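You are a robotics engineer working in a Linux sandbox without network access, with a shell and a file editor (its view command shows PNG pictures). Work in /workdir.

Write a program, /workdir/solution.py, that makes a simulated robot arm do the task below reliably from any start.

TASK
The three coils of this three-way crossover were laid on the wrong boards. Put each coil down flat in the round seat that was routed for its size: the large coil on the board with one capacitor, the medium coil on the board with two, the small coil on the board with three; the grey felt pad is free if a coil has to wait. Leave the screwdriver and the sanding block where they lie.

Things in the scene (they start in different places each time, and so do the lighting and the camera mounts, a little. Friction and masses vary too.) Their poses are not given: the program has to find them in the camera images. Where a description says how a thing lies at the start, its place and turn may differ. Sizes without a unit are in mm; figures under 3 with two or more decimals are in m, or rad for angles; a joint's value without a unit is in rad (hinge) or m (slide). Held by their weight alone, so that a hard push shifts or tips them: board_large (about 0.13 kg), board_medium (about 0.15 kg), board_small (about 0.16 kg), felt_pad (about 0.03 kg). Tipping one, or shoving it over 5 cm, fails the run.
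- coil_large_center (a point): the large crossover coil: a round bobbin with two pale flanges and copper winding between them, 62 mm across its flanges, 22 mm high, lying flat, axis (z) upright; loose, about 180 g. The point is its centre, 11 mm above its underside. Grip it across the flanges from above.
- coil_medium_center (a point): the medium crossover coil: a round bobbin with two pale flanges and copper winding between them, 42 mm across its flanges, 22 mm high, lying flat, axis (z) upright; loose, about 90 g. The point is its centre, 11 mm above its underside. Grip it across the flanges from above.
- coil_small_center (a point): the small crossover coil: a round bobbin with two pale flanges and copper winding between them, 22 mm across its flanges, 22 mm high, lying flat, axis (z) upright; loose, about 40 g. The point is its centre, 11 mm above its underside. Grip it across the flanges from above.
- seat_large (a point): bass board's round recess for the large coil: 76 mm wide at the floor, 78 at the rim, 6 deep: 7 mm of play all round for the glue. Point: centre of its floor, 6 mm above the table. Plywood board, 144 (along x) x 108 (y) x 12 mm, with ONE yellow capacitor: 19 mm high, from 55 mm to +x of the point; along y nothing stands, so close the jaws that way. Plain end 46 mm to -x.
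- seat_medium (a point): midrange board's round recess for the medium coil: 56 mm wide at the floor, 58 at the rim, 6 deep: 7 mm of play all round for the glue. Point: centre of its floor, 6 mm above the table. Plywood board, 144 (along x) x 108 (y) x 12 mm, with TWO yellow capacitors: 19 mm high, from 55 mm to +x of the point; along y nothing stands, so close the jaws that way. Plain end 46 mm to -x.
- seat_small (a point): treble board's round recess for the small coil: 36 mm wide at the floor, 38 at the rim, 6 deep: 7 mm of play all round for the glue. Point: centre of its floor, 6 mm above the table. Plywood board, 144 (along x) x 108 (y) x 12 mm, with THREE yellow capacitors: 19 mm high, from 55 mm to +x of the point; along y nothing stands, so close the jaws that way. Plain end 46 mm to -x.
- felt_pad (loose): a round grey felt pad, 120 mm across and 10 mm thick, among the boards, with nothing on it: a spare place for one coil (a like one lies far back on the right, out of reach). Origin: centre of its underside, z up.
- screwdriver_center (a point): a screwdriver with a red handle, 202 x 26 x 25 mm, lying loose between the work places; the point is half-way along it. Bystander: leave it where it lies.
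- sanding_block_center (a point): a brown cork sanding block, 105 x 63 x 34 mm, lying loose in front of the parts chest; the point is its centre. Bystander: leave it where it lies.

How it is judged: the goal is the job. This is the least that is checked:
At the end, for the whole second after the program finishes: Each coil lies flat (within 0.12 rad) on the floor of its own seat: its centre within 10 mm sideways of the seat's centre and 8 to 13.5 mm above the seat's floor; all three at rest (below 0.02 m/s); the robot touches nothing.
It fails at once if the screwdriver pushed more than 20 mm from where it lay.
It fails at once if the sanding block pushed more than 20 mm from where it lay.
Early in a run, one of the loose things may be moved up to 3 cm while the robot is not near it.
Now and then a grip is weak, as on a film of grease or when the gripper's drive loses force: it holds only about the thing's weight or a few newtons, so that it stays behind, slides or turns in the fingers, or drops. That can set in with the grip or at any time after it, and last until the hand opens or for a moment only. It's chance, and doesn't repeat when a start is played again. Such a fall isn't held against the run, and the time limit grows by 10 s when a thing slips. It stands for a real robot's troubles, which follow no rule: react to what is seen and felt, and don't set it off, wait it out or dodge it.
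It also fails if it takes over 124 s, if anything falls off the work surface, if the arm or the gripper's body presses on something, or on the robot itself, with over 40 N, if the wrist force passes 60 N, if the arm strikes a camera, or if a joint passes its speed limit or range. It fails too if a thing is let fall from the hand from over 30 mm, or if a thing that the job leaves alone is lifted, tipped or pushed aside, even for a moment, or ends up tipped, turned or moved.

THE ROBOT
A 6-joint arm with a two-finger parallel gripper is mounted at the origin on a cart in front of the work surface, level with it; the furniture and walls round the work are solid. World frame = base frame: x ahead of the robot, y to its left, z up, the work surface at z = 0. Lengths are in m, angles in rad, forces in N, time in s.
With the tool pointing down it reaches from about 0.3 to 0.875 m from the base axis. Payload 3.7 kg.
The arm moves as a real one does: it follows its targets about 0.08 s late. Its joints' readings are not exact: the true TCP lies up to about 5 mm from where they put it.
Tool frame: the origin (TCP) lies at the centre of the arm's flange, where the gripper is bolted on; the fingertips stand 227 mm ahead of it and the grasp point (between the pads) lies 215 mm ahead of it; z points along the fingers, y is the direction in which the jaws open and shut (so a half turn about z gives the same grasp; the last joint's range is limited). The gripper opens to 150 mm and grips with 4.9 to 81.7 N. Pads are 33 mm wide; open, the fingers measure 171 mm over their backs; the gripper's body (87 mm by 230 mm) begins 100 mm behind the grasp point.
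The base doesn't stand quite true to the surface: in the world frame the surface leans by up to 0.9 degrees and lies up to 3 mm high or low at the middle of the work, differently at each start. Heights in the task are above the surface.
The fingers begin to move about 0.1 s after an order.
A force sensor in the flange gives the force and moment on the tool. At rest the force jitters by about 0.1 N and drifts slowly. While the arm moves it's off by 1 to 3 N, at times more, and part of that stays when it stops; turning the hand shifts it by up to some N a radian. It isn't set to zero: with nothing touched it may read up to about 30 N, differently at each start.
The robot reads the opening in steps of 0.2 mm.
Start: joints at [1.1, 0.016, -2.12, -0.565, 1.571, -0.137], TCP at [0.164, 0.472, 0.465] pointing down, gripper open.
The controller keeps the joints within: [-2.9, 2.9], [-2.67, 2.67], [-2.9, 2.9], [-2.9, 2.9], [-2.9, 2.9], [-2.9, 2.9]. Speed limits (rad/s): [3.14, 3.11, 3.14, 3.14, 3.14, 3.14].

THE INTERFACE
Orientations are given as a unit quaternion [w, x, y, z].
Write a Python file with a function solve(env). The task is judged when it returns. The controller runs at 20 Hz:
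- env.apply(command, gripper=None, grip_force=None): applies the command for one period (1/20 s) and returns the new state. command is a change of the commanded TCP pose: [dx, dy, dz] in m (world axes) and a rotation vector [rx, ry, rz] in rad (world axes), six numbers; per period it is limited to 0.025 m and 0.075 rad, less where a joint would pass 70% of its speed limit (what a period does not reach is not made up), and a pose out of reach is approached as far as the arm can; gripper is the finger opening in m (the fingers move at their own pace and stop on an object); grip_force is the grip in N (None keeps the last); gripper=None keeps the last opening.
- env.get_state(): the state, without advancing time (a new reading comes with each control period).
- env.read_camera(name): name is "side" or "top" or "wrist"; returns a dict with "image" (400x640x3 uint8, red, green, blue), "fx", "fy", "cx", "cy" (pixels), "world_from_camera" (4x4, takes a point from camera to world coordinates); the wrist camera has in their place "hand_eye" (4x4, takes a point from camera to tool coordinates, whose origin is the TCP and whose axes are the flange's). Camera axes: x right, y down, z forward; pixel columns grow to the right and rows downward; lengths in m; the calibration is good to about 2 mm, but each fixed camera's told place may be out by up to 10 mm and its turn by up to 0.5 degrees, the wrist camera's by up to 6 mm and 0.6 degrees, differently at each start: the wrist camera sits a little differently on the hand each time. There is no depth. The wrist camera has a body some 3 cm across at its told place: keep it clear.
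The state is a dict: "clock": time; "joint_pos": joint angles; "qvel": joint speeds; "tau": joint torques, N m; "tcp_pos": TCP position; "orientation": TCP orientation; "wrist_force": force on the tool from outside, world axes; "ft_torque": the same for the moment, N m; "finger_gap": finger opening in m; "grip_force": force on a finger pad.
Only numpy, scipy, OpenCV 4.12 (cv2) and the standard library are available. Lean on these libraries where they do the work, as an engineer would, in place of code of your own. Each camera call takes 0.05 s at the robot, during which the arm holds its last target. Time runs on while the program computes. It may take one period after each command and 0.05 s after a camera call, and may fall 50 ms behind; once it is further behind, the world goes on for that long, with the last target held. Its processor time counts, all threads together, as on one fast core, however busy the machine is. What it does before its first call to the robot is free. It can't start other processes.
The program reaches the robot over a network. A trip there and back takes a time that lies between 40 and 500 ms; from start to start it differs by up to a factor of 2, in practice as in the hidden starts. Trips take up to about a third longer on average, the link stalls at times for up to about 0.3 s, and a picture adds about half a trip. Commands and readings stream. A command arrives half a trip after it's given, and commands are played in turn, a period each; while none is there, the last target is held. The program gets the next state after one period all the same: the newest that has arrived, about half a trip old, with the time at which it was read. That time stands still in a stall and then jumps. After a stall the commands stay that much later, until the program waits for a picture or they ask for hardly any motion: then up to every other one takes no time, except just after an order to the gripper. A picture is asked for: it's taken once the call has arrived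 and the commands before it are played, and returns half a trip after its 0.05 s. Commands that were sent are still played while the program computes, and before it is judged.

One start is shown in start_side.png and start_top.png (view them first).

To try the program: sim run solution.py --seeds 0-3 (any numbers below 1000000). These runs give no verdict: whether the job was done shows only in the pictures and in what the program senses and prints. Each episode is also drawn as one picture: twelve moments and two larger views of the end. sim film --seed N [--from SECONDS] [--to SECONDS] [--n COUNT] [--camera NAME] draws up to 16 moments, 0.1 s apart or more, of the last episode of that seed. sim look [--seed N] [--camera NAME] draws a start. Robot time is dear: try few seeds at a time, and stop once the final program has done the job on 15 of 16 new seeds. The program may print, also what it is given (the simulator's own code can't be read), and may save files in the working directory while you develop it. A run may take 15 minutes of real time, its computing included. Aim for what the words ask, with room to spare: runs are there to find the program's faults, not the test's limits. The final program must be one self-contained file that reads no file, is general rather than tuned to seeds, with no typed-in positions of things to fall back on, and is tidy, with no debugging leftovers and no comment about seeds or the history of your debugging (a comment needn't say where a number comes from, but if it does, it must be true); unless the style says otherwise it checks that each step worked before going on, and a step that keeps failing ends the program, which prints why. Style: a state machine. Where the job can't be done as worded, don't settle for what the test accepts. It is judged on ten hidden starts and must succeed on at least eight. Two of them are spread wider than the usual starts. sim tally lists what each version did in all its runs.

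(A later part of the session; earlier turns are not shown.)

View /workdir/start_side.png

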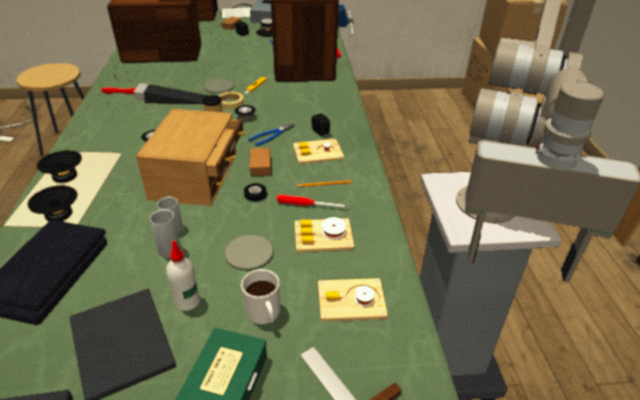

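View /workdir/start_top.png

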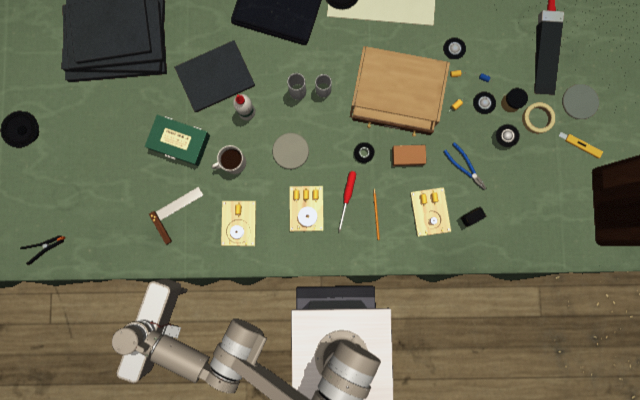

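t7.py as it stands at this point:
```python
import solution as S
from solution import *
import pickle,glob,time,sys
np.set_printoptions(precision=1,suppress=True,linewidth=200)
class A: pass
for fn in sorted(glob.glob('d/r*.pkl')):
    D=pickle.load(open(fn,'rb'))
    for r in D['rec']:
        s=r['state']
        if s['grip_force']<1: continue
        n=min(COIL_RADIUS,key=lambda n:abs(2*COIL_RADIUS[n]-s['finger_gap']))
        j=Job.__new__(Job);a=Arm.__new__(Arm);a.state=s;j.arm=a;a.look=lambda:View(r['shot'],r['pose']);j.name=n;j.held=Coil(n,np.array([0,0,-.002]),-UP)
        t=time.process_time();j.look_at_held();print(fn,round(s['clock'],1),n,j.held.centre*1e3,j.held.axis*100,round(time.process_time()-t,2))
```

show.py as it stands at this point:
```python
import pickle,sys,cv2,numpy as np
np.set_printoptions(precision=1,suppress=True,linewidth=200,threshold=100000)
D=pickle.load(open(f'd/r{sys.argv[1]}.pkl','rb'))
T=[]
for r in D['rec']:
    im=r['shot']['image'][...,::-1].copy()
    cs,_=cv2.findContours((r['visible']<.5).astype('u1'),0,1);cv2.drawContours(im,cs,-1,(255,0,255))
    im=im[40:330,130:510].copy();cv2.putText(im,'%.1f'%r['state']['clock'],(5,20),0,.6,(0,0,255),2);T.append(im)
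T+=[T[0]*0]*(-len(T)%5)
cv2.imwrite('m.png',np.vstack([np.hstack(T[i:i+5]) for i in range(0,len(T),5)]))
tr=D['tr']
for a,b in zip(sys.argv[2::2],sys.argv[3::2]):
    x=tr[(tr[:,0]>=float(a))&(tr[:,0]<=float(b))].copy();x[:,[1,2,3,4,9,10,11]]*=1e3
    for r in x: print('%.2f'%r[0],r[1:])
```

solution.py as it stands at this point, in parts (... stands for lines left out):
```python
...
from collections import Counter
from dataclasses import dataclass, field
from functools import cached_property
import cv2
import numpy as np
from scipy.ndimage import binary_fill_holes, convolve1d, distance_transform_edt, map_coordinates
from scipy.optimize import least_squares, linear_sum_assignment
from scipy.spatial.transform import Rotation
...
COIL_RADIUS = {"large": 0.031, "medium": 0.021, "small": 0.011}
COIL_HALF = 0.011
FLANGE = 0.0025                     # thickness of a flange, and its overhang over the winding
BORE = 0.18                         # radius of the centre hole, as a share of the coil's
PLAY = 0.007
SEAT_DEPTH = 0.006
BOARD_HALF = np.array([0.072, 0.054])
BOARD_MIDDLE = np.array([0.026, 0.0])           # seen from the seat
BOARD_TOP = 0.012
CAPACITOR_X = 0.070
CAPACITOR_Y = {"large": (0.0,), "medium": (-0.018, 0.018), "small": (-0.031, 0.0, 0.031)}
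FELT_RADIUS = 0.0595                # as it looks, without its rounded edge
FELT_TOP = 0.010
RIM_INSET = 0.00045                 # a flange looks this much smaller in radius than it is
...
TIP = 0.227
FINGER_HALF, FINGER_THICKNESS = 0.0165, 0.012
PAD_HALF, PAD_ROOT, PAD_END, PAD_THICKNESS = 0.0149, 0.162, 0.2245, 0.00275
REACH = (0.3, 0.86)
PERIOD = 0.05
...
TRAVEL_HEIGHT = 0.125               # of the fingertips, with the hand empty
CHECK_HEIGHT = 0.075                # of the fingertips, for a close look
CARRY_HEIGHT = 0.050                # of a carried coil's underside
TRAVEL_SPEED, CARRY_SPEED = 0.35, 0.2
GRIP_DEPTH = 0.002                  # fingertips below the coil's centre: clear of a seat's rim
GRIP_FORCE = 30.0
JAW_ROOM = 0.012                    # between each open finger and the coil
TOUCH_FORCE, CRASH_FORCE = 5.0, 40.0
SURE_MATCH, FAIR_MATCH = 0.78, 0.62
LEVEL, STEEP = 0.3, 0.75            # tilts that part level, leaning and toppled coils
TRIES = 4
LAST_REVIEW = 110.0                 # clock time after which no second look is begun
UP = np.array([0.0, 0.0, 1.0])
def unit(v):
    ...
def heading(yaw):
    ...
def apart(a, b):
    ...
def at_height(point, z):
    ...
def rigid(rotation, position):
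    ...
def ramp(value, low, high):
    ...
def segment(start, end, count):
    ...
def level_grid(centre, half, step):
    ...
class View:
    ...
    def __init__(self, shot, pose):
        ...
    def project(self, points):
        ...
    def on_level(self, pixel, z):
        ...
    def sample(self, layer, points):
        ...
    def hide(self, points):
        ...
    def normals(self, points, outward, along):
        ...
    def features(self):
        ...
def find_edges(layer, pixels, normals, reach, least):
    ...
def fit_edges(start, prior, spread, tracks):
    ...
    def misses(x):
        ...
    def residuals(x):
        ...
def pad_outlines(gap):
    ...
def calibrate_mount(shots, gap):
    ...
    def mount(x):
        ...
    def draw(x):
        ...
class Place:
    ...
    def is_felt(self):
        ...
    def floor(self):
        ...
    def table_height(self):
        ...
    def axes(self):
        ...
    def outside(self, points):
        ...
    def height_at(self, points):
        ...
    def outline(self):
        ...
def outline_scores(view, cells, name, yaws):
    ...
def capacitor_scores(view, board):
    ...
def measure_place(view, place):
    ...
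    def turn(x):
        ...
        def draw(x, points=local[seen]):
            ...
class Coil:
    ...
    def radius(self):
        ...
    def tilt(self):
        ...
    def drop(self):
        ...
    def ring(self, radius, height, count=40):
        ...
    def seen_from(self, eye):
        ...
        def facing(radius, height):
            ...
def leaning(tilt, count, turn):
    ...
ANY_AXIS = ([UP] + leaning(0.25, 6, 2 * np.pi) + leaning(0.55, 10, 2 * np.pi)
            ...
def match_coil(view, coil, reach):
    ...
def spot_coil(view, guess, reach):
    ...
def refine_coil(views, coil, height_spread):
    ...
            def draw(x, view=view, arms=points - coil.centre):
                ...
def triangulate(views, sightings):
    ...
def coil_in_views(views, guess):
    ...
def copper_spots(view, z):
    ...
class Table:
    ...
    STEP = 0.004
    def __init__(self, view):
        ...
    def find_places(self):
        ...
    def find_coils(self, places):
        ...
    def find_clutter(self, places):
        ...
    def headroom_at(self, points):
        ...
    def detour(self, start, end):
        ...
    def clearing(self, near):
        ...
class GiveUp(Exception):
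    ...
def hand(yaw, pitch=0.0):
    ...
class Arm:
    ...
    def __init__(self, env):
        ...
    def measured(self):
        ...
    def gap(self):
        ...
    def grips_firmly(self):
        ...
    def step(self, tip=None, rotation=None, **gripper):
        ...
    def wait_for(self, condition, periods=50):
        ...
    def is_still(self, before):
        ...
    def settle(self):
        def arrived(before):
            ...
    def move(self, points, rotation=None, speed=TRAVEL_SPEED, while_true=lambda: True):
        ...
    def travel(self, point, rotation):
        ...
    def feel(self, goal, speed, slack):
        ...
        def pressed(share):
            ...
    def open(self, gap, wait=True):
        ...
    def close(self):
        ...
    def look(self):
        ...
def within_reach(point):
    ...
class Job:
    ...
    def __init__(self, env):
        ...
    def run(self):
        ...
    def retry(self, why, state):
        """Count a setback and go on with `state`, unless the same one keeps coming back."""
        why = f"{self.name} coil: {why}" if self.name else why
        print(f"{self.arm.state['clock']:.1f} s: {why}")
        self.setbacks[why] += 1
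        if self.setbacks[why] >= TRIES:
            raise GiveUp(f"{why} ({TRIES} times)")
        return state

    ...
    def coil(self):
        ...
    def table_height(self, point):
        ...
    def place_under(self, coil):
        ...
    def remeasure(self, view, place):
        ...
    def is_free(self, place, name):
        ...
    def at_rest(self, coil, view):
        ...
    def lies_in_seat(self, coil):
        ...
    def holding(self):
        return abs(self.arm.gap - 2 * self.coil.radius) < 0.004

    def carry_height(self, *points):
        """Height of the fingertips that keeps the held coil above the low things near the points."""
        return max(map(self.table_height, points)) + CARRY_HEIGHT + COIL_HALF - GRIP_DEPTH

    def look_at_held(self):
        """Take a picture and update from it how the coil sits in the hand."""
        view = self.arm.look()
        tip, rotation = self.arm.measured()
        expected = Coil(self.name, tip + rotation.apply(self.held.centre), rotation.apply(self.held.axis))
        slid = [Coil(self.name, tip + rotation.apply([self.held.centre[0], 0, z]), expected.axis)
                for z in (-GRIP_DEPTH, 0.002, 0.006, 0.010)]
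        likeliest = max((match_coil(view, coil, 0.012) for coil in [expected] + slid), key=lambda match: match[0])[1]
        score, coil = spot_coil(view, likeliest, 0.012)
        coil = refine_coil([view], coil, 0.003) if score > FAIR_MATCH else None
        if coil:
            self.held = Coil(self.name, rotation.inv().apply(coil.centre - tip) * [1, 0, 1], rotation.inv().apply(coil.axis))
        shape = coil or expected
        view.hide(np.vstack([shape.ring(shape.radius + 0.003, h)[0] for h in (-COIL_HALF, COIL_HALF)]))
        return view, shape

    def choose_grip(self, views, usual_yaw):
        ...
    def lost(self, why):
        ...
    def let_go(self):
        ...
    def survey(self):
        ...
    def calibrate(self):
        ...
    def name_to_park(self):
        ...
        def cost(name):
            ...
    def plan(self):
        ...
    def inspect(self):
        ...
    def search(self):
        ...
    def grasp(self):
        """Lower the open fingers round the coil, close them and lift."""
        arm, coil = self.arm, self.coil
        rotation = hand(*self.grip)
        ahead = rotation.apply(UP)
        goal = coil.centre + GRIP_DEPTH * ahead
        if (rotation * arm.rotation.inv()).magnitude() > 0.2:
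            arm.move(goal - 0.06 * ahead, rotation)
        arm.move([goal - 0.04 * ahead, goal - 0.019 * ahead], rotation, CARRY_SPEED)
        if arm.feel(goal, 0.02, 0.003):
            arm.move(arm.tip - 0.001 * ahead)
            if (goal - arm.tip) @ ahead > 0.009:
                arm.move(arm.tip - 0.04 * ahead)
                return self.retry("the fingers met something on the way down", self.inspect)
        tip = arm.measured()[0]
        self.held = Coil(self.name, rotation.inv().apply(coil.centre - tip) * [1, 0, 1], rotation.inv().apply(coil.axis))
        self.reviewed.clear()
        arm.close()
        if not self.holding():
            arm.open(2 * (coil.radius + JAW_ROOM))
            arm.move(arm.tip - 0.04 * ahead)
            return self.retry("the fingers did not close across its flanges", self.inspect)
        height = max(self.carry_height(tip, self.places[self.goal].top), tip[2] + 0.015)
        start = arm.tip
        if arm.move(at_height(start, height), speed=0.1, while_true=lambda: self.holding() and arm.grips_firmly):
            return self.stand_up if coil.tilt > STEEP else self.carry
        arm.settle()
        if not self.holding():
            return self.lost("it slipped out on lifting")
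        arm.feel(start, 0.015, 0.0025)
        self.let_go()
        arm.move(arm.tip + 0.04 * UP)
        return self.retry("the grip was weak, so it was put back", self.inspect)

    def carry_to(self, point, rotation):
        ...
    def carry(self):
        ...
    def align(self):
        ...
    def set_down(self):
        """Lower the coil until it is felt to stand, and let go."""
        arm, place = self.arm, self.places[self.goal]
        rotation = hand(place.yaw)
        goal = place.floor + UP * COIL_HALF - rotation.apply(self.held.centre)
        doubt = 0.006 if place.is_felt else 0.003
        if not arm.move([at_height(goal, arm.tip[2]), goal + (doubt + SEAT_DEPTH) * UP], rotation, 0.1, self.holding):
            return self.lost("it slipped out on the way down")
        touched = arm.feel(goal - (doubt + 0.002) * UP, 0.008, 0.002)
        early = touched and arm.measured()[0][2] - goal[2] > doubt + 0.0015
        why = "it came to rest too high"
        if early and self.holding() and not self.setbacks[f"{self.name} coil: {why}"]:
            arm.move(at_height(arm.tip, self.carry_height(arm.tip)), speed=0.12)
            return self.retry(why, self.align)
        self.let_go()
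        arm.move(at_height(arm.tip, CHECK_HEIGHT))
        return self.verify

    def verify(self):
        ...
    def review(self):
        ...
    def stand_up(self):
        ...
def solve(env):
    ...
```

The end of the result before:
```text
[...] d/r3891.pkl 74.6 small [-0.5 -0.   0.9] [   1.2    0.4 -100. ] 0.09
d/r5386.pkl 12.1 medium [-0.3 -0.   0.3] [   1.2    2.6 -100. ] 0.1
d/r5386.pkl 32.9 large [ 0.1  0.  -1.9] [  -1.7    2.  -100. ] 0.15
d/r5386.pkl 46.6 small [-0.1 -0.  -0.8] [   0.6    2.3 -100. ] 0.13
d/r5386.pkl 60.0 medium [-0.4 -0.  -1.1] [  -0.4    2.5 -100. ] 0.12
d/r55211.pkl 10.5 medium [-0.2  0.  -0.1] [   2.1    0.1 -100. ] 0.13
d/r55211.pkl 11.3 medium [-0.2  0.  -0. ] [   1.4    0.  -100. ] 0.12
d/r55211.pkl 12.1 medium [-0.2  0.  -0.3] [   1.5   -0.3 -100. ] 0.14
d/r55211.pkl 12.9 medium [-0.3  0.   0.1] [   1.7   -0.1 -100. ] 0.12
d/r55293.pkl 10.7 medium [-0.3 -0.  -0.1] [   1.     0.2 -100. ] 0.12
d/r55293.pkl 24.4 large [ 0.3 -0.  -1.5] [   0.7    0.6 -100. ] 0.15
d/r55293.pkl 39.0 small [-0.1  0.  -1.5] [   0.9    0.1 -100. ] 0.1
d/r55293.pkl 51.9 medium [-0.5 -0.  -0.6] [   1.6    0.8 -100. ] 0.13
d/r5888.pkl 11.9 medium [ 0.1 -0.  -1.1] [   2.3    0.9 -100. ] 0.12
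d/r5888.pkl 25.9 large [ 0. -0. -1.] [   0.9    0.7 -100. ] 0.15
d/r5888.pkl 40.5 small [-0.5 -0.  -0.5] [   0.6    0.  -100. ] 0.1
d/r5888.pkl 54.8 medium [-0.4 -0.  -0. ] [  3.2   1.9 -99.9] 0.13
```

```bash
cd /workdir; python3 - <<'E'
s=open('solution.py').read()
def R(a,b):
    global s
    assert s.count(a)>=1,a
    s=s.replace(a,b)
R("""        if coil:
            self.held = Coil(self.name, rotation.inv().apply(coil.centre - tip) * [1, 0, 1], rotation.inv().apply(coil.axis))
""","""        if coil:
            if abs(coil.centre[2] - expected.centre[2]) < 0.0045:   # less than one picture can tell
                coil.centre = view.on_level(view.project(coil.centre), expected.centre[2])
            self.note_held(coil)
""")
R("""        self.held = Coil(self.name, rotation.inv().apply(coil.centre - tip) * [1, 0, 1], rotation.inv().apply(coil.axis))
""","""        self.note_held(coil)
""")
R("""    def look_at_held(self):""","""    def note_held(self, coil):
        \"\"\"Record a coil's pose in the hand's axes; the jaws centre it between them.\"\"\"
        tip, rotation = self.arm.measured()
        centre, axis = rotation.inv().apply([coil.centre - tip, coil.axis])
        self.held = Coil(coil.name, centre * [1, 0, 1], axis)

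    def look_at_held(self):""")
R("""        early = touched and arm.measured()[0][2] - goal[2] > doubt + 0.0015
        why = "it came to rest too high"
        if early and self.holding() and not self.setbacks[f"{self.name} coil: {why}"]:
""","""        early = arm.measured()[0][2] - goal[2]
        why = "it came to rest too high"
        if touched and early > doubt + 0.0015 and self.holding() and not self.setbacks[self.name, why]:
            self.held.centre[2] += early
""")
R("""        why = f"{self.name} coil: {why}" if self.name else why
        print(f"{self.arm.state['clock']:.1f} s: {why}")
        self.setbacks[why] += 1
        if self.setbacks[why] >= TRIES:
            raise GiveUp(f"{why} ({TRIES} times)")
""","""        message = f"{self.name} coil: {why}" if self.name else why
        print(f"{self.arm.state['clock']:.1f} s: {message}")
        self.setbacks[self.name, why] += 1
        if self.setbacks[self.name, why] >= TRIES:
            raise GiveUp(f"{message} ({TRIES} times)")
""")
open('solution.py','w').write(s)
E
cat solution.py hook.py > dev.py; sim run dev.py --seeds 7-14 > o.txt 2>&1; grep -E "^seed .*(ran|fail)|peaks| s: |feel True|tag|All|Stop|None$|rror" o.txt | cut -c1-150
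```

```text
seed 7: ran (63.33 s, 1.48 s of it while the program computed)
  peaks (forces smoothed over 0.04 s; joint_speed as a share of its limit): {'wrist_N': 16.6, 'joint_speed': 0.35}
     14.46     feel True meas-goal [0.8 0.2 9.2] F [ 0.1 -0.4  1.5]
     27.39     feel True meas-goal [0.6 0.  5.3] F [ 0.2 -0.2  0.5]
     40.99     feel True meas-goal [ 0.6 -0.2  5. ] F [ 0.2  0.2 -0.5]
     56.23     feel True meas-goal [ 0.5 -0.3  4.9] F [-0.6 -0.   0.9]
    tag 11630
    All three coils lie in their seats.
seed 8: ran (60.74 s, 1.53 s of it while the program computed)
  peaks (forces smoothed over 0.04 s; joint_speed as a share of its limit): {'wrist_N': 12.28, 'joint_speed': 0.41}
     13.80     feel True meas-goal [1.3 0.3 9.5] F [1.2 1.2 2.1]
     40.36     feel True meas-goal [ 0.5 -0.   5.8] F [-0.6  0.4 -0.1]
     53.85     feel True meas-goal [0.6 0.1 5.4] F [-0.3  0.  -0. ]
    tag 609
    All three coils lie in their seats.
seed 9: ran (65.69 s, 2.58 s of it while the program computed)
  peaks (forces smoothed over 0.04 s; joint_speed as a share of its limit): {'wrist_N': 18.51, 'joint_speed': 0.33}
     16.13     feel True meas-goal [ 0.4 -0.3  8.5] F [0.1 0.2 0.2]
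     30.54     feel True meas-goal [0.5 0.1 5.5] F [ 0.4 -0.   1.4]
     43.98     feel True meas-goal [1.2 0.2 4.9] F [1.  0.3 3. ]
     58.76     feel True meas-goal [ 0.9 -0.1  5.2] F [0.8 0.5 2.2]
    tag 23916
    All three coils lie in their seats.
seed 10: ran (62.46 s, 1.39 s of it while the program computed)
  peaks (forces smoothed over 0.04 s; joint_speed as a share of its limit): {'wrist_N': 13.69, 'joint_speed': 0.34}
     14.41     feel True meas-goal [ 0.6 -0.   9.4] F [-0.8  1.3  1.8]
     29.15     feel True meas-goal [0.7 0.3 5.6] F [-0.  -0.1  1.3]
     41.62     feel True meas-goal [ 0.7 -0.4  5.6] F [-0.6 -0.6  1.8]
     54.64     feel True meas-goal [ 0.8 -0.3  6.2] F [-0.7 -0.6  1.2]
    tag 17603
    All three coils lie in their seats.
seed 11: ran (63.72 s, 1.6 s of it while the program computed)
  peaks (forces smoothed over 0.04 s; joint_speed as a share of its limit): {'wrist_N': 13.05, 'joint_speed': 0.37}
     15.43     feel True meas-goal [0.7 0.  9.4] F [0.5 0.2 2.1]
     29.06     feel True meas-goal [ 0.4 -0.2  4.7] F [-0.6  0.7 -0.4]
     42.79     feel True meas-goal [0.9 0.  4.9] F [0.4 0.  3.1]
     56.43     feel True meas-goal [1.  0.4 5. ] F [0.2 0.1 3. ]
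    tag 32633
    All three coils lie in their seats.
seed 12: ran (64.35 s, 2.08 s of it while the program computed)
  peaks (forces smoothed over 0.04 s; joint_speed as a share of its limit): {'wrist_N': 13.53, 'joint_speed': 0.36}
     14.53     feel True meas-goal [ 1.2 -0.1  9.7] F [ 1.  -0.9  3.1]
     28.97     feel True meas-goal [ 0.5 -0.   5.2] F [-0.1  0.2 -0.3]
     56.87     feel True meas-goal [1.1 0.2 4.2] F [0.3 0.9 2.9]
    tag 21766
    All three coils lie in their seats.
seed 13: ran (61.38 s, 1.34 s of it while the program computed)
  peaks (forces smoothed over 0.04 s; joint_speed as a share of its limit): {'wrist_N': 11.66, 'joint_speed': 0.34}
     13.87     feel True meas-goal [0.9 0.  8.2] F [1.4 0.1 2.6]
     28.77     feel True meas-goal [0.8 0.1 6.3] F [ 0.1 -0.3  2.2]
     41.57     feel True meas-goal [ 0.5 -0.3  4.8] F [-0.  -0.2  1.1]
     53.71     feel True meas-goal [ 0.7 -0.   6.2] F [0.6 0.  2.3]
    tag 15038
    All three coils lie in their seats.
seed 14: ran (64.93 s, 1.73 s of it while the program computed)
  peaks (forces smoothed over 0.04 s; joint_speed as a share of its limit): {'wrist_N': 11.69, 'joint_speed': 0.35}
     14.40     feel True meas-goal [0.8 0.  7.9] F [1.  0.3 1.7]
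     27.87     feel True meas-goal [0.8 0.1 4.9] F [-0.2  0.1  1.3]
     42.58     feel True meas-goal [0.6 0.1 5. ] F [ 0.4 -0.2  1. ]
     57.81     feel True meas-goal [ 0.6 -0.3  4.9] F [-0.6  0.2  1.1]
    tag 31598
    All three coils lie in their seats.
```

```bash
cd /workdir; awk '/^seed 8: /,/^seed 9: /' o.txt | sed -n '/ 2[0-9]\./p'; awk '/^seed 12: /,/^seed 13: /' o.txt | sed -n '/ \(3[5-9]\|4[0-6]\)\./p'; cat > weak.py <<'E'
import pickle,sys,numpy as np
for t in sys.argv[1:]:
    tr=pickle.load(open(f'd/r{t}.pkl','rb'))['tr'];w=(tr[:,5]>0.5)&(tr[:,5]<20);print(t,[(round(a,2),round(b,1),round(c*1e3)) for a,b,c in tr[w][:,[0,5,3]].tolist()][::3])
E
python3 weak.py $(grep tag o.txt | awk '{print $2}'); grep -A4 " verify" o.txt | grep refine | sed 's/.*rel//' | tr -d '[]' | awk '{d=sqrt($1*$1+$2*$2); if(d>m)m=d; s+=d;n++}END{print s/n,m}'
```

```text
      4.21     spot_coil 0.84 large [621.5 128.8  23. ] ax [  0.   0. 100.]
      5.22     spot_coil 0.84 large [621.5 128.8  23. ] ax [  0.   0. 100.]
      5.22     spot_coil 0.82 large [623.4 128.6  23. ] ax [  0.   0. 100.]
      5.22     refine_coil large [622.5 128.8  21.2] ax [-1.  -3.9 99.9] rel [1.6 1.6 7.1]
     16.68     spot_coil 0.84 small [422.5   9.7  23. ] ax [  0.   0. 100.]
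     17.94     spot_coil 0.83 small [422.5   9.7  23. ] ax [  0.   0. 100.]
     17.94     spot_coil 0.82 small [425.3   6.6  23. ] ax [  0.   0. 100.]
     20.25     feel False meas-goal [0.1 0.1 0.3] F [ 0.4 -0.4  0. ]
     21.70 carry small gap 21.1 grip 30.0 
     23.40 align small gap 21.1 grip 30.0 
     23.52     spot_coil 0.93 small [618.5 127.5  51.4] ax [ -0.   0. 100.]
     23.52     refine_coil small [619.2 127.6  52.8] ax [ -0.4  -0.9 100. ] rel [-1.7  0.4 38.7]
     23.52     measure_place small [620.9 127.3   8.6] yaw -0.10
     23.52 set_down small gap 21.1 grip 30.0 
     26.70     feel False meas-goal [0.3 0.  0.6] F [-0.4  0.1 -0.4]
     28.05 verify small gap 46.0 grip 0.0 
     28.19     measure_place small [620.6 127.5   8.7] yaw -0.10
     28.19     spot_coil 0.87 small [623.2 127.1  13.7] ax [  0.   0. 100.]
     28.19     refine_coil small [623.1 127.7  13.6] ax [  1.3  -1.1 100. ] rel [ 2.5  0.3 -0.1]
     28.19 plan small gap 46.0 grip 0.0 
     28.19 inspect medium gap 46.0 grip 0.0 
     30.58     spot_coil 0.79 medium [ 324.6 -260.8   23. ] ax [  0.   0. 100.]
     31.75     spot_coil 0.84 medium [ 324.6 -260.8   23. ] ax [  0.   0. 100.]
     31.75     spot_coil 0.80 medium [ 327.1 -264.3   23. ] ax [  0.   0. 100.]
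      9.68 carry medium gap 41.2 grip 30.0 
     11.53 align medium gap 41.2 grip 30.0 
     11.67     refine_coil medium [443.2 -11.5  60.7] ax [ -0.1  -1.6 100. ] rel [-0.8  0.5 38. ]
     11.67 set_down medium gap 41.2 grip 30.0 
     26.24     refine_coil large [ 423.1 -271.8   62.4] ax [ -0.7  -0.2 100. ] rel [ 0.5  0.1 43.7]
     34.31 grasp small gap 46.0 grip 0.0 [-0.16, 0.0]
     36.95     feel False meas-goal [ 0.2 -0.   0.3] F [ 0.5 -0.2  0.1]
     38.40 carry small gap 21.1 grip 30.0 
     40.35 align small gap 21.1 grip 30.0 
     40.48     spot_coil 0.88 small [686.7 123.8  50. ] ax [ 16.3 -13.8  97.7]
     40.48     refine_coil small [688.4 123.4  53.5] ax [10.6 -9.8 99. ] rel [-1.7  0.8 35.6]
     40.48     measure_place small [690.  122.5  12.5] yaw 0.02
     40.48 set_down small gap 21.1 grip 30.0 
     43.51     feel False meas-goal [0.3 0.2 0.5] F [-0.4 -0.8 -1.2]
     44.86 verify small gap 46.0 grip 0.0 
     44.99     measure_place small [690.2 122.7  13. ] yaw 0.02
     44.99     spot_coil 0.85 small [694.3 122.7  18. ] ax [  0.   0. 100.]
     44.99     refine_coil small [693.7 122.9  17.9] ax [  0.3   0.  100. ] rel [ 3.5  0.2 -0.1]
     44.99 plan small gap 46.0 grip 0.0 
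     44.99 inspect medium gap 46.0 grip 0.0 
     46.78     spot_coil 0.90 medium [437.8 -18.2  19.6] ax [ -1.1   0.2 100. ]
     52.05 carry medium gap 41.2 grip 30.0 
     53.95 align medium gap 41.2 grip 30.0 
     54.12 set_down medium gap 41.2 grip 30.0 
     60.19 verify small gap 46.0 grip 0.0 
     60.33 plan small gap 46.0 grip 0.0 
     60.33 review small gap 46.0 grip 0.0 
11630 [(8.23, 2.2, 22)]
609 [(54.0, 8.9, 15)]
23916 [(52.08, 0.7, 19)]
17603 [(29.3, 9.7, 17)]
32633 []
21766 []
15038 [(14.07, 9.2, 17), (53.86, 9.4, 14)]
31598 [(58.0, 9.3, 14)]
0.663697 3.63456
```

```bash
cd /workdir; python3 - <<'E'
s=open('solution.py').read()
def R(a,b):
    global s
    assert s.count(a)>=1,a
    s=s.replace(a,b)
R("""            if abs(coil.centre[2] - expected.centre[2]) < 0.0045:   # less than one picture can tell
                coil.centre = view.on_level(view.project(coil.centre), expected.centre[2])
            self.note_held(coil)
""","""            # One picture gives little but the line of sight.  Of the points on it, take the one
            # straight below where the coil was if that is a plausible slide, else the one level with it.
            sight, forward = coil.centre - view.eye, rotation.apply([1, 0, 0])
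            below = view.eye + sight * ((expected.centre - view.eye) @ forward) / (sight @ forward)
            has_slid = 0.004 < expected.centre[2] - below[2] < 0.015
            coil.centre = below if has_slid else view.on_level(view.project(coil.centre), expected.centre[2])
            self.note_held(coil)
""")
R("""        touched = arm.feel(goal - (doubt + 0.002) * UP, 0.008, 0.002)
""","""        lowest = min(goal[2], place.floor[2] + COIL_HALF - GRIP_DEPTH) - doubt - 0.002
        touched = arm.feel(at_height(goal, lowest), 0.008, 0.002)
""")
open('solution.py','w').write(s)
E
python3 t7.py | awk '{print $1,$2,$3,$4,$5,$6,$7,$8}' | grep -vE -- " -2\. ?\]" 
cat > drop.py <<'E'

# forced drops, for testing recovery only
_carry_to=Job.carry_to;DROPS=[]
def carry_to(self,point,rotation):
    rng=np.random.default_rng(int(abs(TR[0][6])*1e4))
    if self.name in DROP_NAMES and DROPS.count(self.name)<1 and self.goal!='felt':
        DROPS.append(self.name);u=rng.uniform(.15,.95,3)[len(DROPS)-1]
        a=self.arm;end=at_height(point,a.tip[2]);start=a.tip.copy();done=[]
        def watch():
            if not done and apart(a.tip,start)>u*apart(start,end):
                done.append(1);a.env.apply(np.zeros(6),gripper=2*self.coil.radius+.006);_log('DROP',a.tip*1e3)
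            return self.holding()
        return a.move([self.table.detour(a.tip,end),end],rotation,CARRY_SPEED,watch)
    return _carry_to(self,point,rotation)
Job.carry_to=carry_to
DROP_NAMES=('small','medium','large')
E
cat solution.py hook.py drop.py > devd.py; sim run devd.py --seeds 15 > o.txt 2>&1; grep -vE " plan " o.txt | cut -c1-170
```

```text
d/r20910.pkl 39.9 medium [-0. -0. 7.5] [ -1.5
d/r20910.pkl 42.8 medium [-0. -0. 7.4] [ -1.2
d/r21766.pkl 40.5 small [ 0. -0. 4.4] [
d/r24759.pkl 25.8 small [-0. -0. 2.8] [ -1.4
d/r3891.pkl 41.1 small [ 0. -0. 2.] [
seed 15: ran (104.48 s, 1.8 s of it while the program computed)
  peaks (forces smoothed over 0.04 s; joint_speed as a share of its limit): {'wrist_N': 16.16, 'joint_speed': 0.36}
  printed:
      0.00 survey None gap 149.9 grip 0.0 
      0.00 calibrate None gap 149.9 grip 0.0 
      2.60     calibrate_mount [-3.1  4.4  4.2]
      2.60 inspect medium gap 149.9 grip 0.0 
      3.83     spot_coil 0.80 medium [478.9  97.9  23. ] ax [  0.   0. 100.]
      5.01     measure_place large [478.4  96.8   7.8] yaw -0.19
      5.01     spot_coil 0.82 medium [478.9  97.9  23. ] ax [  0.   0. 100.]
      5.01     spot_coil 0.79 medium [482.4 100.   23. ] ax [  0.   0. 100.]
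      5.01     refine_coil medium [479.2 101.4  14.6] ax [ -0.1  -2.7 100. ] rel [0.8 4.6 1.8]
      5.01     rest shift -1.8
      5.01 grasp medium gap 66.0 grip 0.0 [-0.19, 0.0]
      8.15     feel False meas-goal [0.2 0.1 0.3] F [0.3 0.1 0.2]
      9.55 carry medium gap 41.2 grip 30.0 
     11.15 align medium gap 41.1 grip 30.0 
     11.29     spot_coil 0.85 medium [675.3 152.   48.9] ax [  0.  -0. 100.]
     11.29     refine_coil medium [676.  152.1  51.6] ax [ 3.3 -0.7 99.9] rel [-0.   0.1 34.7]
     11.29     measure_place felt [676.2 149.    6.2] yaw 0.00
     11.29 set_down medium gap 41.1 grip 30.0 
     14.42     feel True meas-goal [ 1.2  0.2 12.2] F [1.1 0.8 2. ]
     15.77 verify medium gap 66.0 grip 0.0 
     15.90     measure_place felt [675.9 148.9   6.5] yaw 0.00
     15.90     spot_coil 0.88 medium [676.4 149.2  17.5] ax [  0.   0. 100.]
     15.90     refine_coil medium [676.4 149.4  17.4] ax [  1.5  -2.2 100. ] rel [ 0.6  0.4 -0.1]
     15.90 inspect large gap 66.0 grip 0.0 
     18.10     spot_coil 0.79 large [ 405.8 -246.3   23. ] ax [  0.   0. 100.]
     19.34     measure_place small [ 405.2 -255.8    3.9] yaw 0.16
     19.34     spot_coil 0.83 large [ 406.1 -248.5   23. ] ax [  0.   0. 100.]
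     19.34     spot_coil 0.75 large [ 407.4 -250.2   23. ] ax [ 12.4 -21.4  96.9]
     19.34     refine_coil large [ 404.7 -251.3   13.3] ax [ 1.6 -3.5 99.9] rel [-0.5  4.6  4.4]
     19.34     rest shift 1.6
     19.34 grasp large gap 86.0 grip 0.0 [0.16, 0.0]
     21.99     feel False meas-goal [0.2 0.4 0.2] F [-0.6  1.2 -0.5]
     22.98     feel False meas-goal [0.6 0.1 1.2] F [ 0.5 -0.6  1.3]
    24.3 s: large coil: the grip was weak, so it was put back
     24.29 inspect large gap 86.0 grip 0.0 
     25.48     spot_coil 0.85 large [ 404.2 -250.3   15.8] ax [  0.   0. 100.]
     26.62     measure_place small [ 405.3 -255.9    4.1] yaw 0.16
     26.62     spot_coil 0.85 large [ 404.2 -250.3   15.8] ax [  0.   0. 100.]
     26.62     spot_coil 0.83 large [ 405.2 -250.1   15.8] ax [  0.   0. 100.]
     26.62     refine_coil large [ 404.5 -250.4   12.8] ax [-0.6 -3.1 99.9] rel [-0.8  5.5  3.7]
     26.62     rest shift 2.3
     26.62 grasp large gap 86.0 grip 0.0 [0.16, 0.0]
     29.17     feel False meas-goal [0.3 0.3 0.3] F [ 0.1 -1.1 -0.2]
     29.97     feel False meas-goal [0.7 0.1 1.1] F [-0.3  0.4  0.3]
    31.3 s: large coil: the grip was weak, so it was put back
     31.27 inspect large gap 86.0 grip 0.0 
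     32.47     spot_coil 0.85 large [ 405.4 -249.3   15.9] ax [  0.   0. 100.]
     33.71     measure_place small [ 405.4 -255.8    4. ] yaw 0.16
     33.71     spot_coil 0.85 large [ 405.4 -249.3   15.9] ax [  0.   0. 100.]
     33.71     spot_coil 0.83 large [ 405.6 -250.2   15.9] ax [  0.   0. 100.]
     33.71     refine_coil large [ 404.7 -249.6   13.2] ax [-0.6 -3.1 99.9] rel [-0.7  6.2  4.1]
     33.71     rest shift 1.9
     33.71 grasp large gap 86.0 grip 0.0 [0.16, 0.0]
     36.14     feel False meas-goal [0.2 0.4 0.2] F [-0.1  0.4 -0.1]
     37.54 carry large gap 61.4 grip 30.0 
     38.03 DROP [ 417.4 -191.8   54.8]
    39.1 s: large coil: it slipped out on the way
     39.14 inspect large gap 68.0 grip 0.0 
     40.23     spot_coil 0.89 large [ 414.8 -161.5    9. ] ax [  0.   0. 100.]
     41.44     spot_coil 0.91 large [ 414.8 -161.5    9. ] ax [  0.   0. 100.]
     41.44     spot_coil 0.91 large [ 416.8 -162.5    9. ] ax [  0.   0. 100.]
     41.44     refine_coil large [ 414.8 -162.4    2.9] ax [ -0.4  -0.9 100. ] rel None
     41.44     rest shift 0.2
     41.44 grasp large gap 86.0 grip 0.0 [1.2, 0.0]
     46.17     feel True meas-goal [0.7 0.1 3.4] F [ 0.9 -0.1  0.6]
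     48.27 carry large gap 61.2 grip 30.0 
     50.62 align large gap 61.2 grip 30.0 
     50.78     spot_coil 0.83 large [475.6  97.5  49.3] ax [  0.1   0.  100. ]
     50.78     refine_coil large [477.1  97.3  53. ] ax [ -2.7  -0.2 100. ] rel [-1.3  0.5 40.2]
     50.78     measure_place large [478.6  96.7   7.5] yaw -0.19
     50.78 set_down large gap 61.2 grip 30.0 
     53.52     feel True meas-goal [0.7 0.  9.5] F [ 0.2 -0.   0.3]
     54.92 verify large gap 86.0 grip 0.0 
     55.07     measure_place large [478.6  96.7   8.3] yaw -0.19
     55.07     spot_coil 0.84 large [478.5  97.9  13.3] ax [  0.   0. 100.]
     55.07     refine_coil large [478.9  97.   13.4] ax [ 2.6 -2.3 99.9] rel [0.3 0.3 0.1]
     55.07 inspect small gap 86.0 grip 0.0 
     56.45     spot_coil 0.83 small [418.3 283.7  23. ] ax [  0.   0. 100.]
     57.64     measure_place medium [419.6 285.1   9.8] yaw -0.06
     57.64     spot_coil 0.86 small [418.3 283.7  23. ] ax [  0.   0. 100.]
     57.64     spot_coil 0.84 small [421.4 285.4  23. ] ax [  0.   0. 100.]
     57.64     refine_coil small [417.9 286.3  13.6] ax [ -0.3  -2.4 100. ] rel [-1.7  1.2 -1.2]
     57.64     rest shift 1.2
     57.64 grasp small gap 46.0 grip 0.0 [-0.06, 0.0]
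     60.22     feel False meas-goal [0.3 0.  0.3] F [1.1 0.9 1. ]
     61.67 carry small gap 21.1 grip 30.0 
     62.42 DROP [415.6 177.8  56.8]
    63.5 s: small coil: it slipped out on the way
     63.52 inspect small gap 28.0 grip 0.0 
     64.62     spot_coil 0.88 small [414.6 168.   13.3] ax [  0.   0. 100.]
     65.86     spot_coil 0.89 small [414.6 168.   13.3] ax [  0.   0. 100.]
     65.86     spot_coil 0.91 small [416.6 168.   13.3] ax [  0.   0. 100.]
     65.86     refine_coil small [415.1 169.1   8.2] ax [ -0.5  -2.5 100. ] rel None
     65.86     rest shift -0.9
     65.86 grasp small gap 46.0 grip 0.0 [0.0, 0.0]
     68.21     feel False meas-goal [0.2 0.  0.2] F [-0.1 -0.1  0.2]
     69.81 carry small gap 21.1 grip 30.0 
     72.51 align small gap 21.1 grip 30.0 
     72.66     spot_coil 0.91 small [ 406.1 -255.3   57.6] ax [ -0.1  -0.1 100. ]
     72.66     refine_coil small [ 405.8 -255.2   56.5] ax [ -0.1  -1.4 100. ] rel [ 0.5  0.6 47.5]
     72.66     measure_place small [ 405.4 -255.8    3.9] yaw 0.16
     72.66 set_down small gap 21.1 grip 30.0 
     75.99     feel True meas-goal [ 0.7 -0.   4.7] F [-0.3  0.5 -0.3]
     77.39 verify small gap 46.0 grip 0.0 
     77.53     measure_place small [ 405.2 -255.8    3.7] yaw 0.16
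     77.53     spot_coil 0.93 small [ 404.9 -255.     8.7] ax [  0.   0. 100.]
     77.53     refine_coil small [ 405.2 -255.1    8.7] ax [ -0.4  -1.6 100. ] rel [-0.   0.7 -0. ]
     77.53 inspect medium gap 46.0 grip 0.0 
     79.62     spot_coil 0.85 medium [675.4 150.5  17.4] ax [  1.5  -2.2 100. ]
     80.86     measure_place felt [675.9 149.    6.5] yaw 0.00
     80.86     spot_coil 0.85 medium [675.4 150.5  17.4] ax [  1.5  -2.2 100. ]
     80.86     spot_coil 0.87 medium [677.4 149.6  17.4] ax [  1.5  -2.2 100. ]
     80.86     refine_coil medium [676.4 149.6  18.4] ax [ 0.2 -3.2 99.9] rel [0.6 0.6 0.8]
     80.86     rest shift -0.8
     80.86 grasp medium gap 66.0 grip 0.0 [0.0, 0.0]
     83.78     feel False meas-goal [0.3 0.  0.4] F [-0.3  0.2 -0.1]
     85.17 carry medium gap 41.2 grip 30.0 
     85.97 DROP [573.6 203.8  56.8]
    86.9 s: medium coil: it slipped out on the way
     86.92 inspect medium gap 48.0 grip 0.0 
     88.07     spot_coil 0.82 medium [564.6 194.4  13.3] ax [  0.   0. 100.]
     89.23     spot_coil 0.90 medium [564.6 195.6  13.3] ax [  0.   0. 100.]
     89.23     spot_coil 0.87 medium [567.6 196.5  13.3] ax [  0.   0. 100.]
     89.23     refine_coil medium [564.8 196.8   8.8] ax [-1.1 -3.  99.9] rel None
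     89.23     rest shift -1.6
     89.23 grasp medium gap 66.0 grip 0.0 [0.0, 0.0]
     91.74     feel False meas-goal [0.3 0.1 0.3] F [-0.2  0.1 -0.2]
     93.24 carry medium gap 41.2 grip 30.0 
     94.64 align medium gap 41.2 grip 30.0 
     94.79     spot_coil 0.90 medium [418.8 285.6  55.5] ax [ -0.  -0. 100.]
     94.79     refine_coil medium [420.1 285.7  58.2] ax [  0.6  -1.3 100. ] rel [ 0.5  0.6 43.4]
     94.79     measure_place medium [419.7 285.1   9.4] yaw -0.06
     94.79 set_down medium gap 41.2 grip 30.0 
     97.45     feel True meas-goal [1.1 0.4 5. ] F [0.5 1.  1.6]
     98.80 verify medium gap 66.0 grip 0.0 
     98.94     measure_place medium [419.5 285.2   9.8] yaw -0.06
     98.94     spot_coil 0.85 medium [419.8 285.5  14.8] ax [  0.   0. 100.]
     98.94     refine_coil medium [419.9 285.3  14.8] ax [  1.2  -2.  100. ] rel [ 0.4  0.1 -0. ]
     98.94 review medium gap 66.0 grip 0.0 
    100.74 verify large gap 86.0 grip 0.0 
    100.91     measure_place large [478.4  96.7   8.1] yaw -0.19
    100.91     spot_coil 0.86 large [478.9  97.   13.1] ax [  0.   0. 100.]
    100.91     refine_coil large [478.7  97.   13.3] ax [ 2.7 -2.2 99.9] rel [0.3 0.3 0.3]
    100.91 review large gap 86.0 grip 0.0 
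    102.96 verify small gap 46.0 grip 0.0 
    103.10     measure_place small [ 405.5 -255.6    4.1] yaw 0.15
    103.10     spot_coil 0.94 small [ 405.2 -255.1    9.1] ax [  0.   0. 100.]
    103.10     refine_coil small [ 405.4 -255.1    9.2] ax [ -0.1  -1.8 100. ] rel [-0.1  0.6  0. ]
    103.10 review small gap 46.0 grip 0.0 
    tag 7073
    All three coils lie in their seats.
seed 15 drawn, picture: /workdir/pics/film_22_15.png
1 run
```

```bash
cd /workdir; python3 show.py 7073 22.3 23.2 29.5 30.1 36.4 36.9 | cut -c1-60; sim run devd.py --seeds 16-20 > o.txt 2>&1;  grep -E "^seed .*(ran|fail)|peaks| s: |DROP|rest shift|grasp|search|stand|tag|All|Stop|None$|rror" o.txt | cut -c1-150
```

```text
22.34 [ 405.5 -250.9   13.2   61.4   30.     1.5   -0.3    2
22.39 [ 405.5 -250.9   13.2   61.4   30.    -0.3   -1.9    2
22.44 [ 405.5 -250.9   13.2   61.4   30.    -0.3   -2.     2
22.49 [ 405.5 -250.9   13.2   61.4   30.    -0.5   -1.9    2
22.54 [ 405.5 -250.9   13.2   61.4   22.4   -0.3   -1.8    2
22.59 [ 405.5 -250.9   13.2   61.8    6.    -0.3   -1.8    1
22.63 [ 405.6 -251.    13.4   61.8    4.9   -0.5   -1.8    1
22.69 [ 405.7 -251.    14.1   61.8    4.8   -0.8   -2.1    1
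22.74 [ 405.7 -251.1   14.8   61.8    4.8   -0.9   -1.8    1
22.79 [ 405.8 -251.2   15.1   61.8    4.8   -0.5   -2.     2
22.84 [ 405.8 -251.2   14.9   61.8    4.8   -0.8   -1.6    3
22.89 [ 405.8 -251.2   14.5   61.8    4.8   -0.5   -1.6    2
22.94 [ 405.8 -251.1   14.2   61.8    4.8   -0.3   -1.9    2
22.98 [ 405.7 -251.1   14.    61.8    4.8   -0.    -2.5    2
23.04 [ 405.7 -251.1   13.9   61.8    4.8   -0.3   -2.1    2
23.09 [ 405.7 -251.1   13.9   61.8    4.8   -0.2   -2.3    2
23.14 [ 405.7 -251.1   13.8   61.8    4.8   -0.2   -2.5    2
23.18 [ 405.7 -251.    13.7   63.2    0.    -0.3   -1.9    2
29.51 [ 405.5 -250.1   13.4   63.9    0.1   -0.5   -2.1    2
29.57 [ 405.6 -250.1   13.4   61.4   30.    -0.7   -2.5    2
29.62 [ 405.6 -250.1   13.4   61.4   30.    -0.6   -2.6    2
29.67 [ 405.6 -250.1   13.4   61.4   30.    -0.4   -3.     2
29.72 [ 405.6 -250.1   13.4   61.4   22.4   -0.2   -2.7    2
29.77 [ 405.6 -250.1   13.4   61.8    8.1   -0.2   -2.5    2
29.82 [ 405.6 -250.1   13.4   61.8    7.1   -0.1   -2.5    1
29.86 [ 405.6 -250.1   13.5   61.8    7.    -0.5   -2.3    1
29.92 [ 405.8 -250.3   14.    61.8    6.9   -0.6   -2.2    1
29.97 [ 405.9 -250.3   14.2   61.8    6.9   -0.4   -2.1    2
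30.02 [ 405.9 -250.3   14.2   61.8    6.9   -0.5   -2.1    2
30.07 [ 405.9 -250.3   14.2   61.8    6.9   -0.4   -2.2    2
36.44 [ 405.5 -249.3   13.3   68.1    0.    -0.2   -1.7    2
36.49 [ 405.5 -249.2   13.3   61.4   30.1   -0.6   -1.1    3
36.53 [ 405.5 -249.3   13.3   61.4   30.    -0.5   -1.7    3
36.59 [ 405.5 -249.3   13.3   61.4   30.    -0.2   -1.7    3
36.64 [ 405.5 -249.3   13.3   61.4   30.    -0.2   -1.7    2
36.69 [ 405.5 -249.3   13.3   61.4   30.    -0.4   -2.     2
36.74 [ 405.5 -249.3   13.4   61.4   30.    -0.5   -1.9    1
36.79 [ 405.7 -249.4   13.7   61.4   30.    -0.7   -1.8    1
36.84 [ 405.6 -249.3   14.2   61.4   30.    -0.7   -1.9    0
36.89 [ 405.3 -249.1   15.2   61.4   30.     0.    -1.9    0
seed 16: ran (104.91 s, 1.68 s of it while the program computed)
  peaks (forces smoothed over 0.04 s; joint_speed as a share of its limit): {'wrist_N': 16.02, 'joint_speed': 0.35}
      6.08     rest shift 1.7
      6.08 grasp medium gap 66.0 grip 0.0 [-0.06, 0.0]
     20.40     rest shift 0.8
     20.40 grasp large gap 86.0 grip 0.0 [0.09, 0.0]
     25.29 DROP [374.2 198.8  61.8]
    26.5 s: large coil: it slipped out on the way
     28.98     refine_coil large [376.3 187.6  11.7] ax [ -0.   -2.9 100. ] rel None
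     28.98     rest shift -1.5
     28.98 grasp large gap 86.0 grip 0.0 [-1.05, 0.0]
     46.72     rest shift 0.0
     46.72 grasp small gap 46.0 grip 0.0 [0.16, 0.0]
    55.7 s: small coil: the grip was weak, so it was put back
     58.28     rest shift -0.4
     58.28 grasp small gap 46.0 grip 0.0 [0.16, 0.0]
     63.35 DROP [556.1 224.2  58.2]
    64.3 s: small coil: it slipped out on the way
     66.67     refine_coil small [546.4 232.7  11.5] ax [  0.4  -1.4 100. ] rel None
     66.67     rest shift -1.6
     66.67 grasp small gap 46.0 grip 0.0 [0.0, 0.0]
     80.57     rest shift -1.4
     80.57 grasp medium gap 66.0 grip 0.0 [0.0, 0.0]
     84.93 DROP [540.1 107.3  57.8]
    86.0 s: medium coil: it slipped out on the way
     88.46     rest shift -1.3
     88.46 grasp medium gap 66.0 grip 0.0 [0.0, 0.0]
    tag 27810
    All three coils lie in their seats.
seed 17: ran (112.53 s, 1.72 s of it while the program computed)
  peaks (forces smoothed over 0.04 s; joint_speed as a share of its limit): {'wrist_N': 19.38, 'joint_speed': 0.38}
      5.38     rest shift -0.9
      5.38 grasp medium gap 66.0 grip 0.0 [-0.05, 0.0]
    10.3 s: medium coil: the grip was weak, so it was put back
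     12.68     rest shift -0.9
     12.68 grasp medium gap 66.0 grip 0.0 [-0.05, 0.0]
     26.52     rest shift 0.6
     26.52 grasp large gap 86.0 grip 0.0 [0.05, 0.0]
     31.41 DROP [548.5 186.4  61. ]
    32.3 s: large coil: it slipped out on the way
     34.68     refine_coil large [553.5 172.1  11.7] ax [ 0.7 -5.2 99.9] rel None
     34.68     rest shift -0.5
     34.68 grasp large gap 86.0 grip 0.0 [0.3, 0.0]
     49.72     rest shift 3.4
     49.72 grasp small gap 46.0 grip 0.0 [0.06, 0.0]
     55.31 DROP [440.6  44.8  61. ]
    56.5 s: small coil: it slipped out on the way
     58.98     rest shift -3.0
     58.98 grasp small gap 46.0 grip 0.0 [1.05, 0.0]
    69.0 s: small coil: the grip was weak, so it was put back
     72.37     rest shift -1.8
     72.37 grasp small gap 46.0 grip 0.0 [1.05, 0.0]
     87.67     rest shift 0.7
     87.67 grasp medium gap 66.0 grip 0.0 [0.0, 0.0]
     92.10 DROP [435.9 -44.2  55.1]
    93.2 s: medium coil: it slipped out on the way
     95.91     refine_coil medium [437.  -75.9   7.9] ax [ -0.6  -1.  100. ] rel None
     95.91     rest shift -0.8
     95.91 grasp medium gap 66.0 grip 0.0 [1.2, 0.0]
    tag 52689
    All three coils lie in their seats.
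seed 18: ran (98.32 s, 2.37 s of it while the program computed)
  peaks (forces smoothed over 0.04 s; joint_speed as a share of its limit): {'wrist_N': 28.19, 'joint_speed': 0.36}
      6.12     rest shift 3.0
      6.12 grasp large gap 86.0 grip 0.0 [0.11, 0.0]
     19.07     rest shift -0.2
     19.07 grasp small gap 46.0 grip 0.0 [0.04, 0.0]
     24.63 DROP [503.3 -65.4  60.5]
    25.7 s: small coil: it slipped out on the way
     28.06     refine_coil small [497.2 -75.4   9.5] ax [ -1.8  -2.  100. ] rel None
     28.06     rest shift 0.4
     28.06 grasp small gap 46.0 grip 0.0 [-0.15, 0.0]
     42.05     rest shift 1.6
     42.05 grasp medium gap 66.0 grip 0.0 [-0.18, 0.0]
    50.9 s: medium coil: the grip was weak, so it was put back
     53.44     rest shift 0.4
     53.44 grasp medium gap 66.0 grip 0.0 [-0.18, 0.0]
     58.11 DROP [479.7 238.6  60.5]
    59.0 s: medium coil: it slipped out on the way
     61.33     refine_coil medium [483.3 229.7  11.1] ax [ -0.5  -2.3 100. ] rel None
     61.33     rest shift 1.4
     61.33 grasp medium gap 66.0 grip 0.0 [0.0, 0.0]
     73.75     rest shift 0.9
     73.75 grasp large gap 86.0 grip 0.0 [0.0, 0.0]
     78.68 DROP [392.7 190.2  60.5]
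    79.7 s: large coil: it slipped out on the way
     82.08     refine_coil large [390.3 199.4  10.2] ax [-2.8 -3.2 99.9] rel None
     82.08     rest shift 0.2
     82.08 grasp large gap 86.0 grip 0.0 [0.0, 0.0]
    tag 25056
    All three coils lie in their seats.
seed 19: ran (102.15 s, 1.72 s of it while the program computed)
  peaks (forces smoothed over 0.04 s; joint_speed as a share of its limit): {'wrist_N': 23.78, 'joint_speed': 0.33}
      5.41     rest shift 0.0
      5.41 grasp medium gap 66.0 grip 0.0 [-0.19, 0.0]
     19.73     rest shift -0.4
     19.73 grasp large gap 86.0 grip 0.0 [0.43, 0.0]
     26.08 DROP [420.3 255.7  58.3]
    27.4 s: large coil: it slipped out on the way
     29.89     refine_coil large [413.4 239.9  10.4] ax [-0.4 -3.4 99.9] rel None
     29.89     rest shift -0.1
     29.89 grasp large gap 86.0 grip 0.0 [0.0, 0.0]
     44.08     rest shift 1.6
     44.08 grasp small gap 46.0 grip 0.0 [0.17, 0.0]
     49.92 DROP [520.4  42.6  58.3]
    51.0 s: small coil: it slipped out on the way
     53.54     refine_coil small [519.6  53.8  10.4] ax [ -1.4  -0.7 100. ] rel None
     53.54     rest shift -0.1
     53.54 grasp small gap 46.0 grip 0.0 [0.0, 0.0]
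     66.05     rest shift -0.1
     66.05 grasp medium gap 66.0 grip 0.0 [0.0, 0.0]
    70.8 s: medium coil: the grip was weak, so it was put back
     73.38     rest shift -0.2
     73.38 grasp medium gap 66.0 grip 0.0 [0.0, 0.0]
     78.75 DROP [ 482.5 -210.    57.9]
    79.8 s: medium coil: it slipped out on the way
     82.44     refine_coil medium [ 478.5 -199.7   13.3] ax [-1.4 38.6 92.3] rel None
     82.44     rest shift 1.7
     82.44 grasp medium gap 66.0 grip 0.0 [-1.54, -0.4]
    tag 19404
    All three coils lie in their seats.
seed 20: ran (88.45 s, 1.86 s of it while the program computed)
  peaks (forces smoothed over 0.04 s; joint_speed as a share of its limit): {'wrist_N': 18.18, 'joint_speed': 0.36}
      5.70     rest shift 0.4
      5.70 grasp medium gap 66.0 grip 0.0 [0.02, 0.0]
     20.11     rest shift 2.0
     20.11 grasp large gap 86.0 grip 0.0 [-0.1, 0.0]
     24.69 DROP [ 456.9 -155.5   60.1]
    25.7 s: large coil: it slipped out on the way
     28.02     refine_coil large [ 465.2 -140.6   20.3] ax [-1.7  8.5 99.6] rel None
     28.02     rest shift 1.8
     28.02 grasp large gap 86.0 grip 0.0 [-0.3, 0.0]
     42.92     rest shift 2.4
     42.92 grasp small gap 46.0 grip 0.0 [0.22, 0.0]
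     47.52 DROP [470.8 -43.2  60.1]
    48.6 s: small coil: it slipped out on the way
     51.18     refine_coil small [470.5 -97.   10. ] ax [ -1.7  -0.9 100. ] rel None
     51.18     rest shift 0.6
     51.18 grasp small gap 46.0 grip 0.0 [0.0, 0.0]
     64.21     rest shift -0.6
     64.21 grasp medium gap 66.0 grip 0.0 [0.0, 0.0]
     69.08 DROP [540.2 116.9  58.6]
    70.2 s: medium coil: it slipped out on the way
     72.56     refine_coil medium [524.1  89.2  10.8] ax [  0.1  -2.3 100. ] rel None
     72.56     rest shift -0.3
     72.56 grasp medium gap 66.0 grip 0.0 [0.0, 0.0]
    tag 48343
    All three coils lie in their seats.
```

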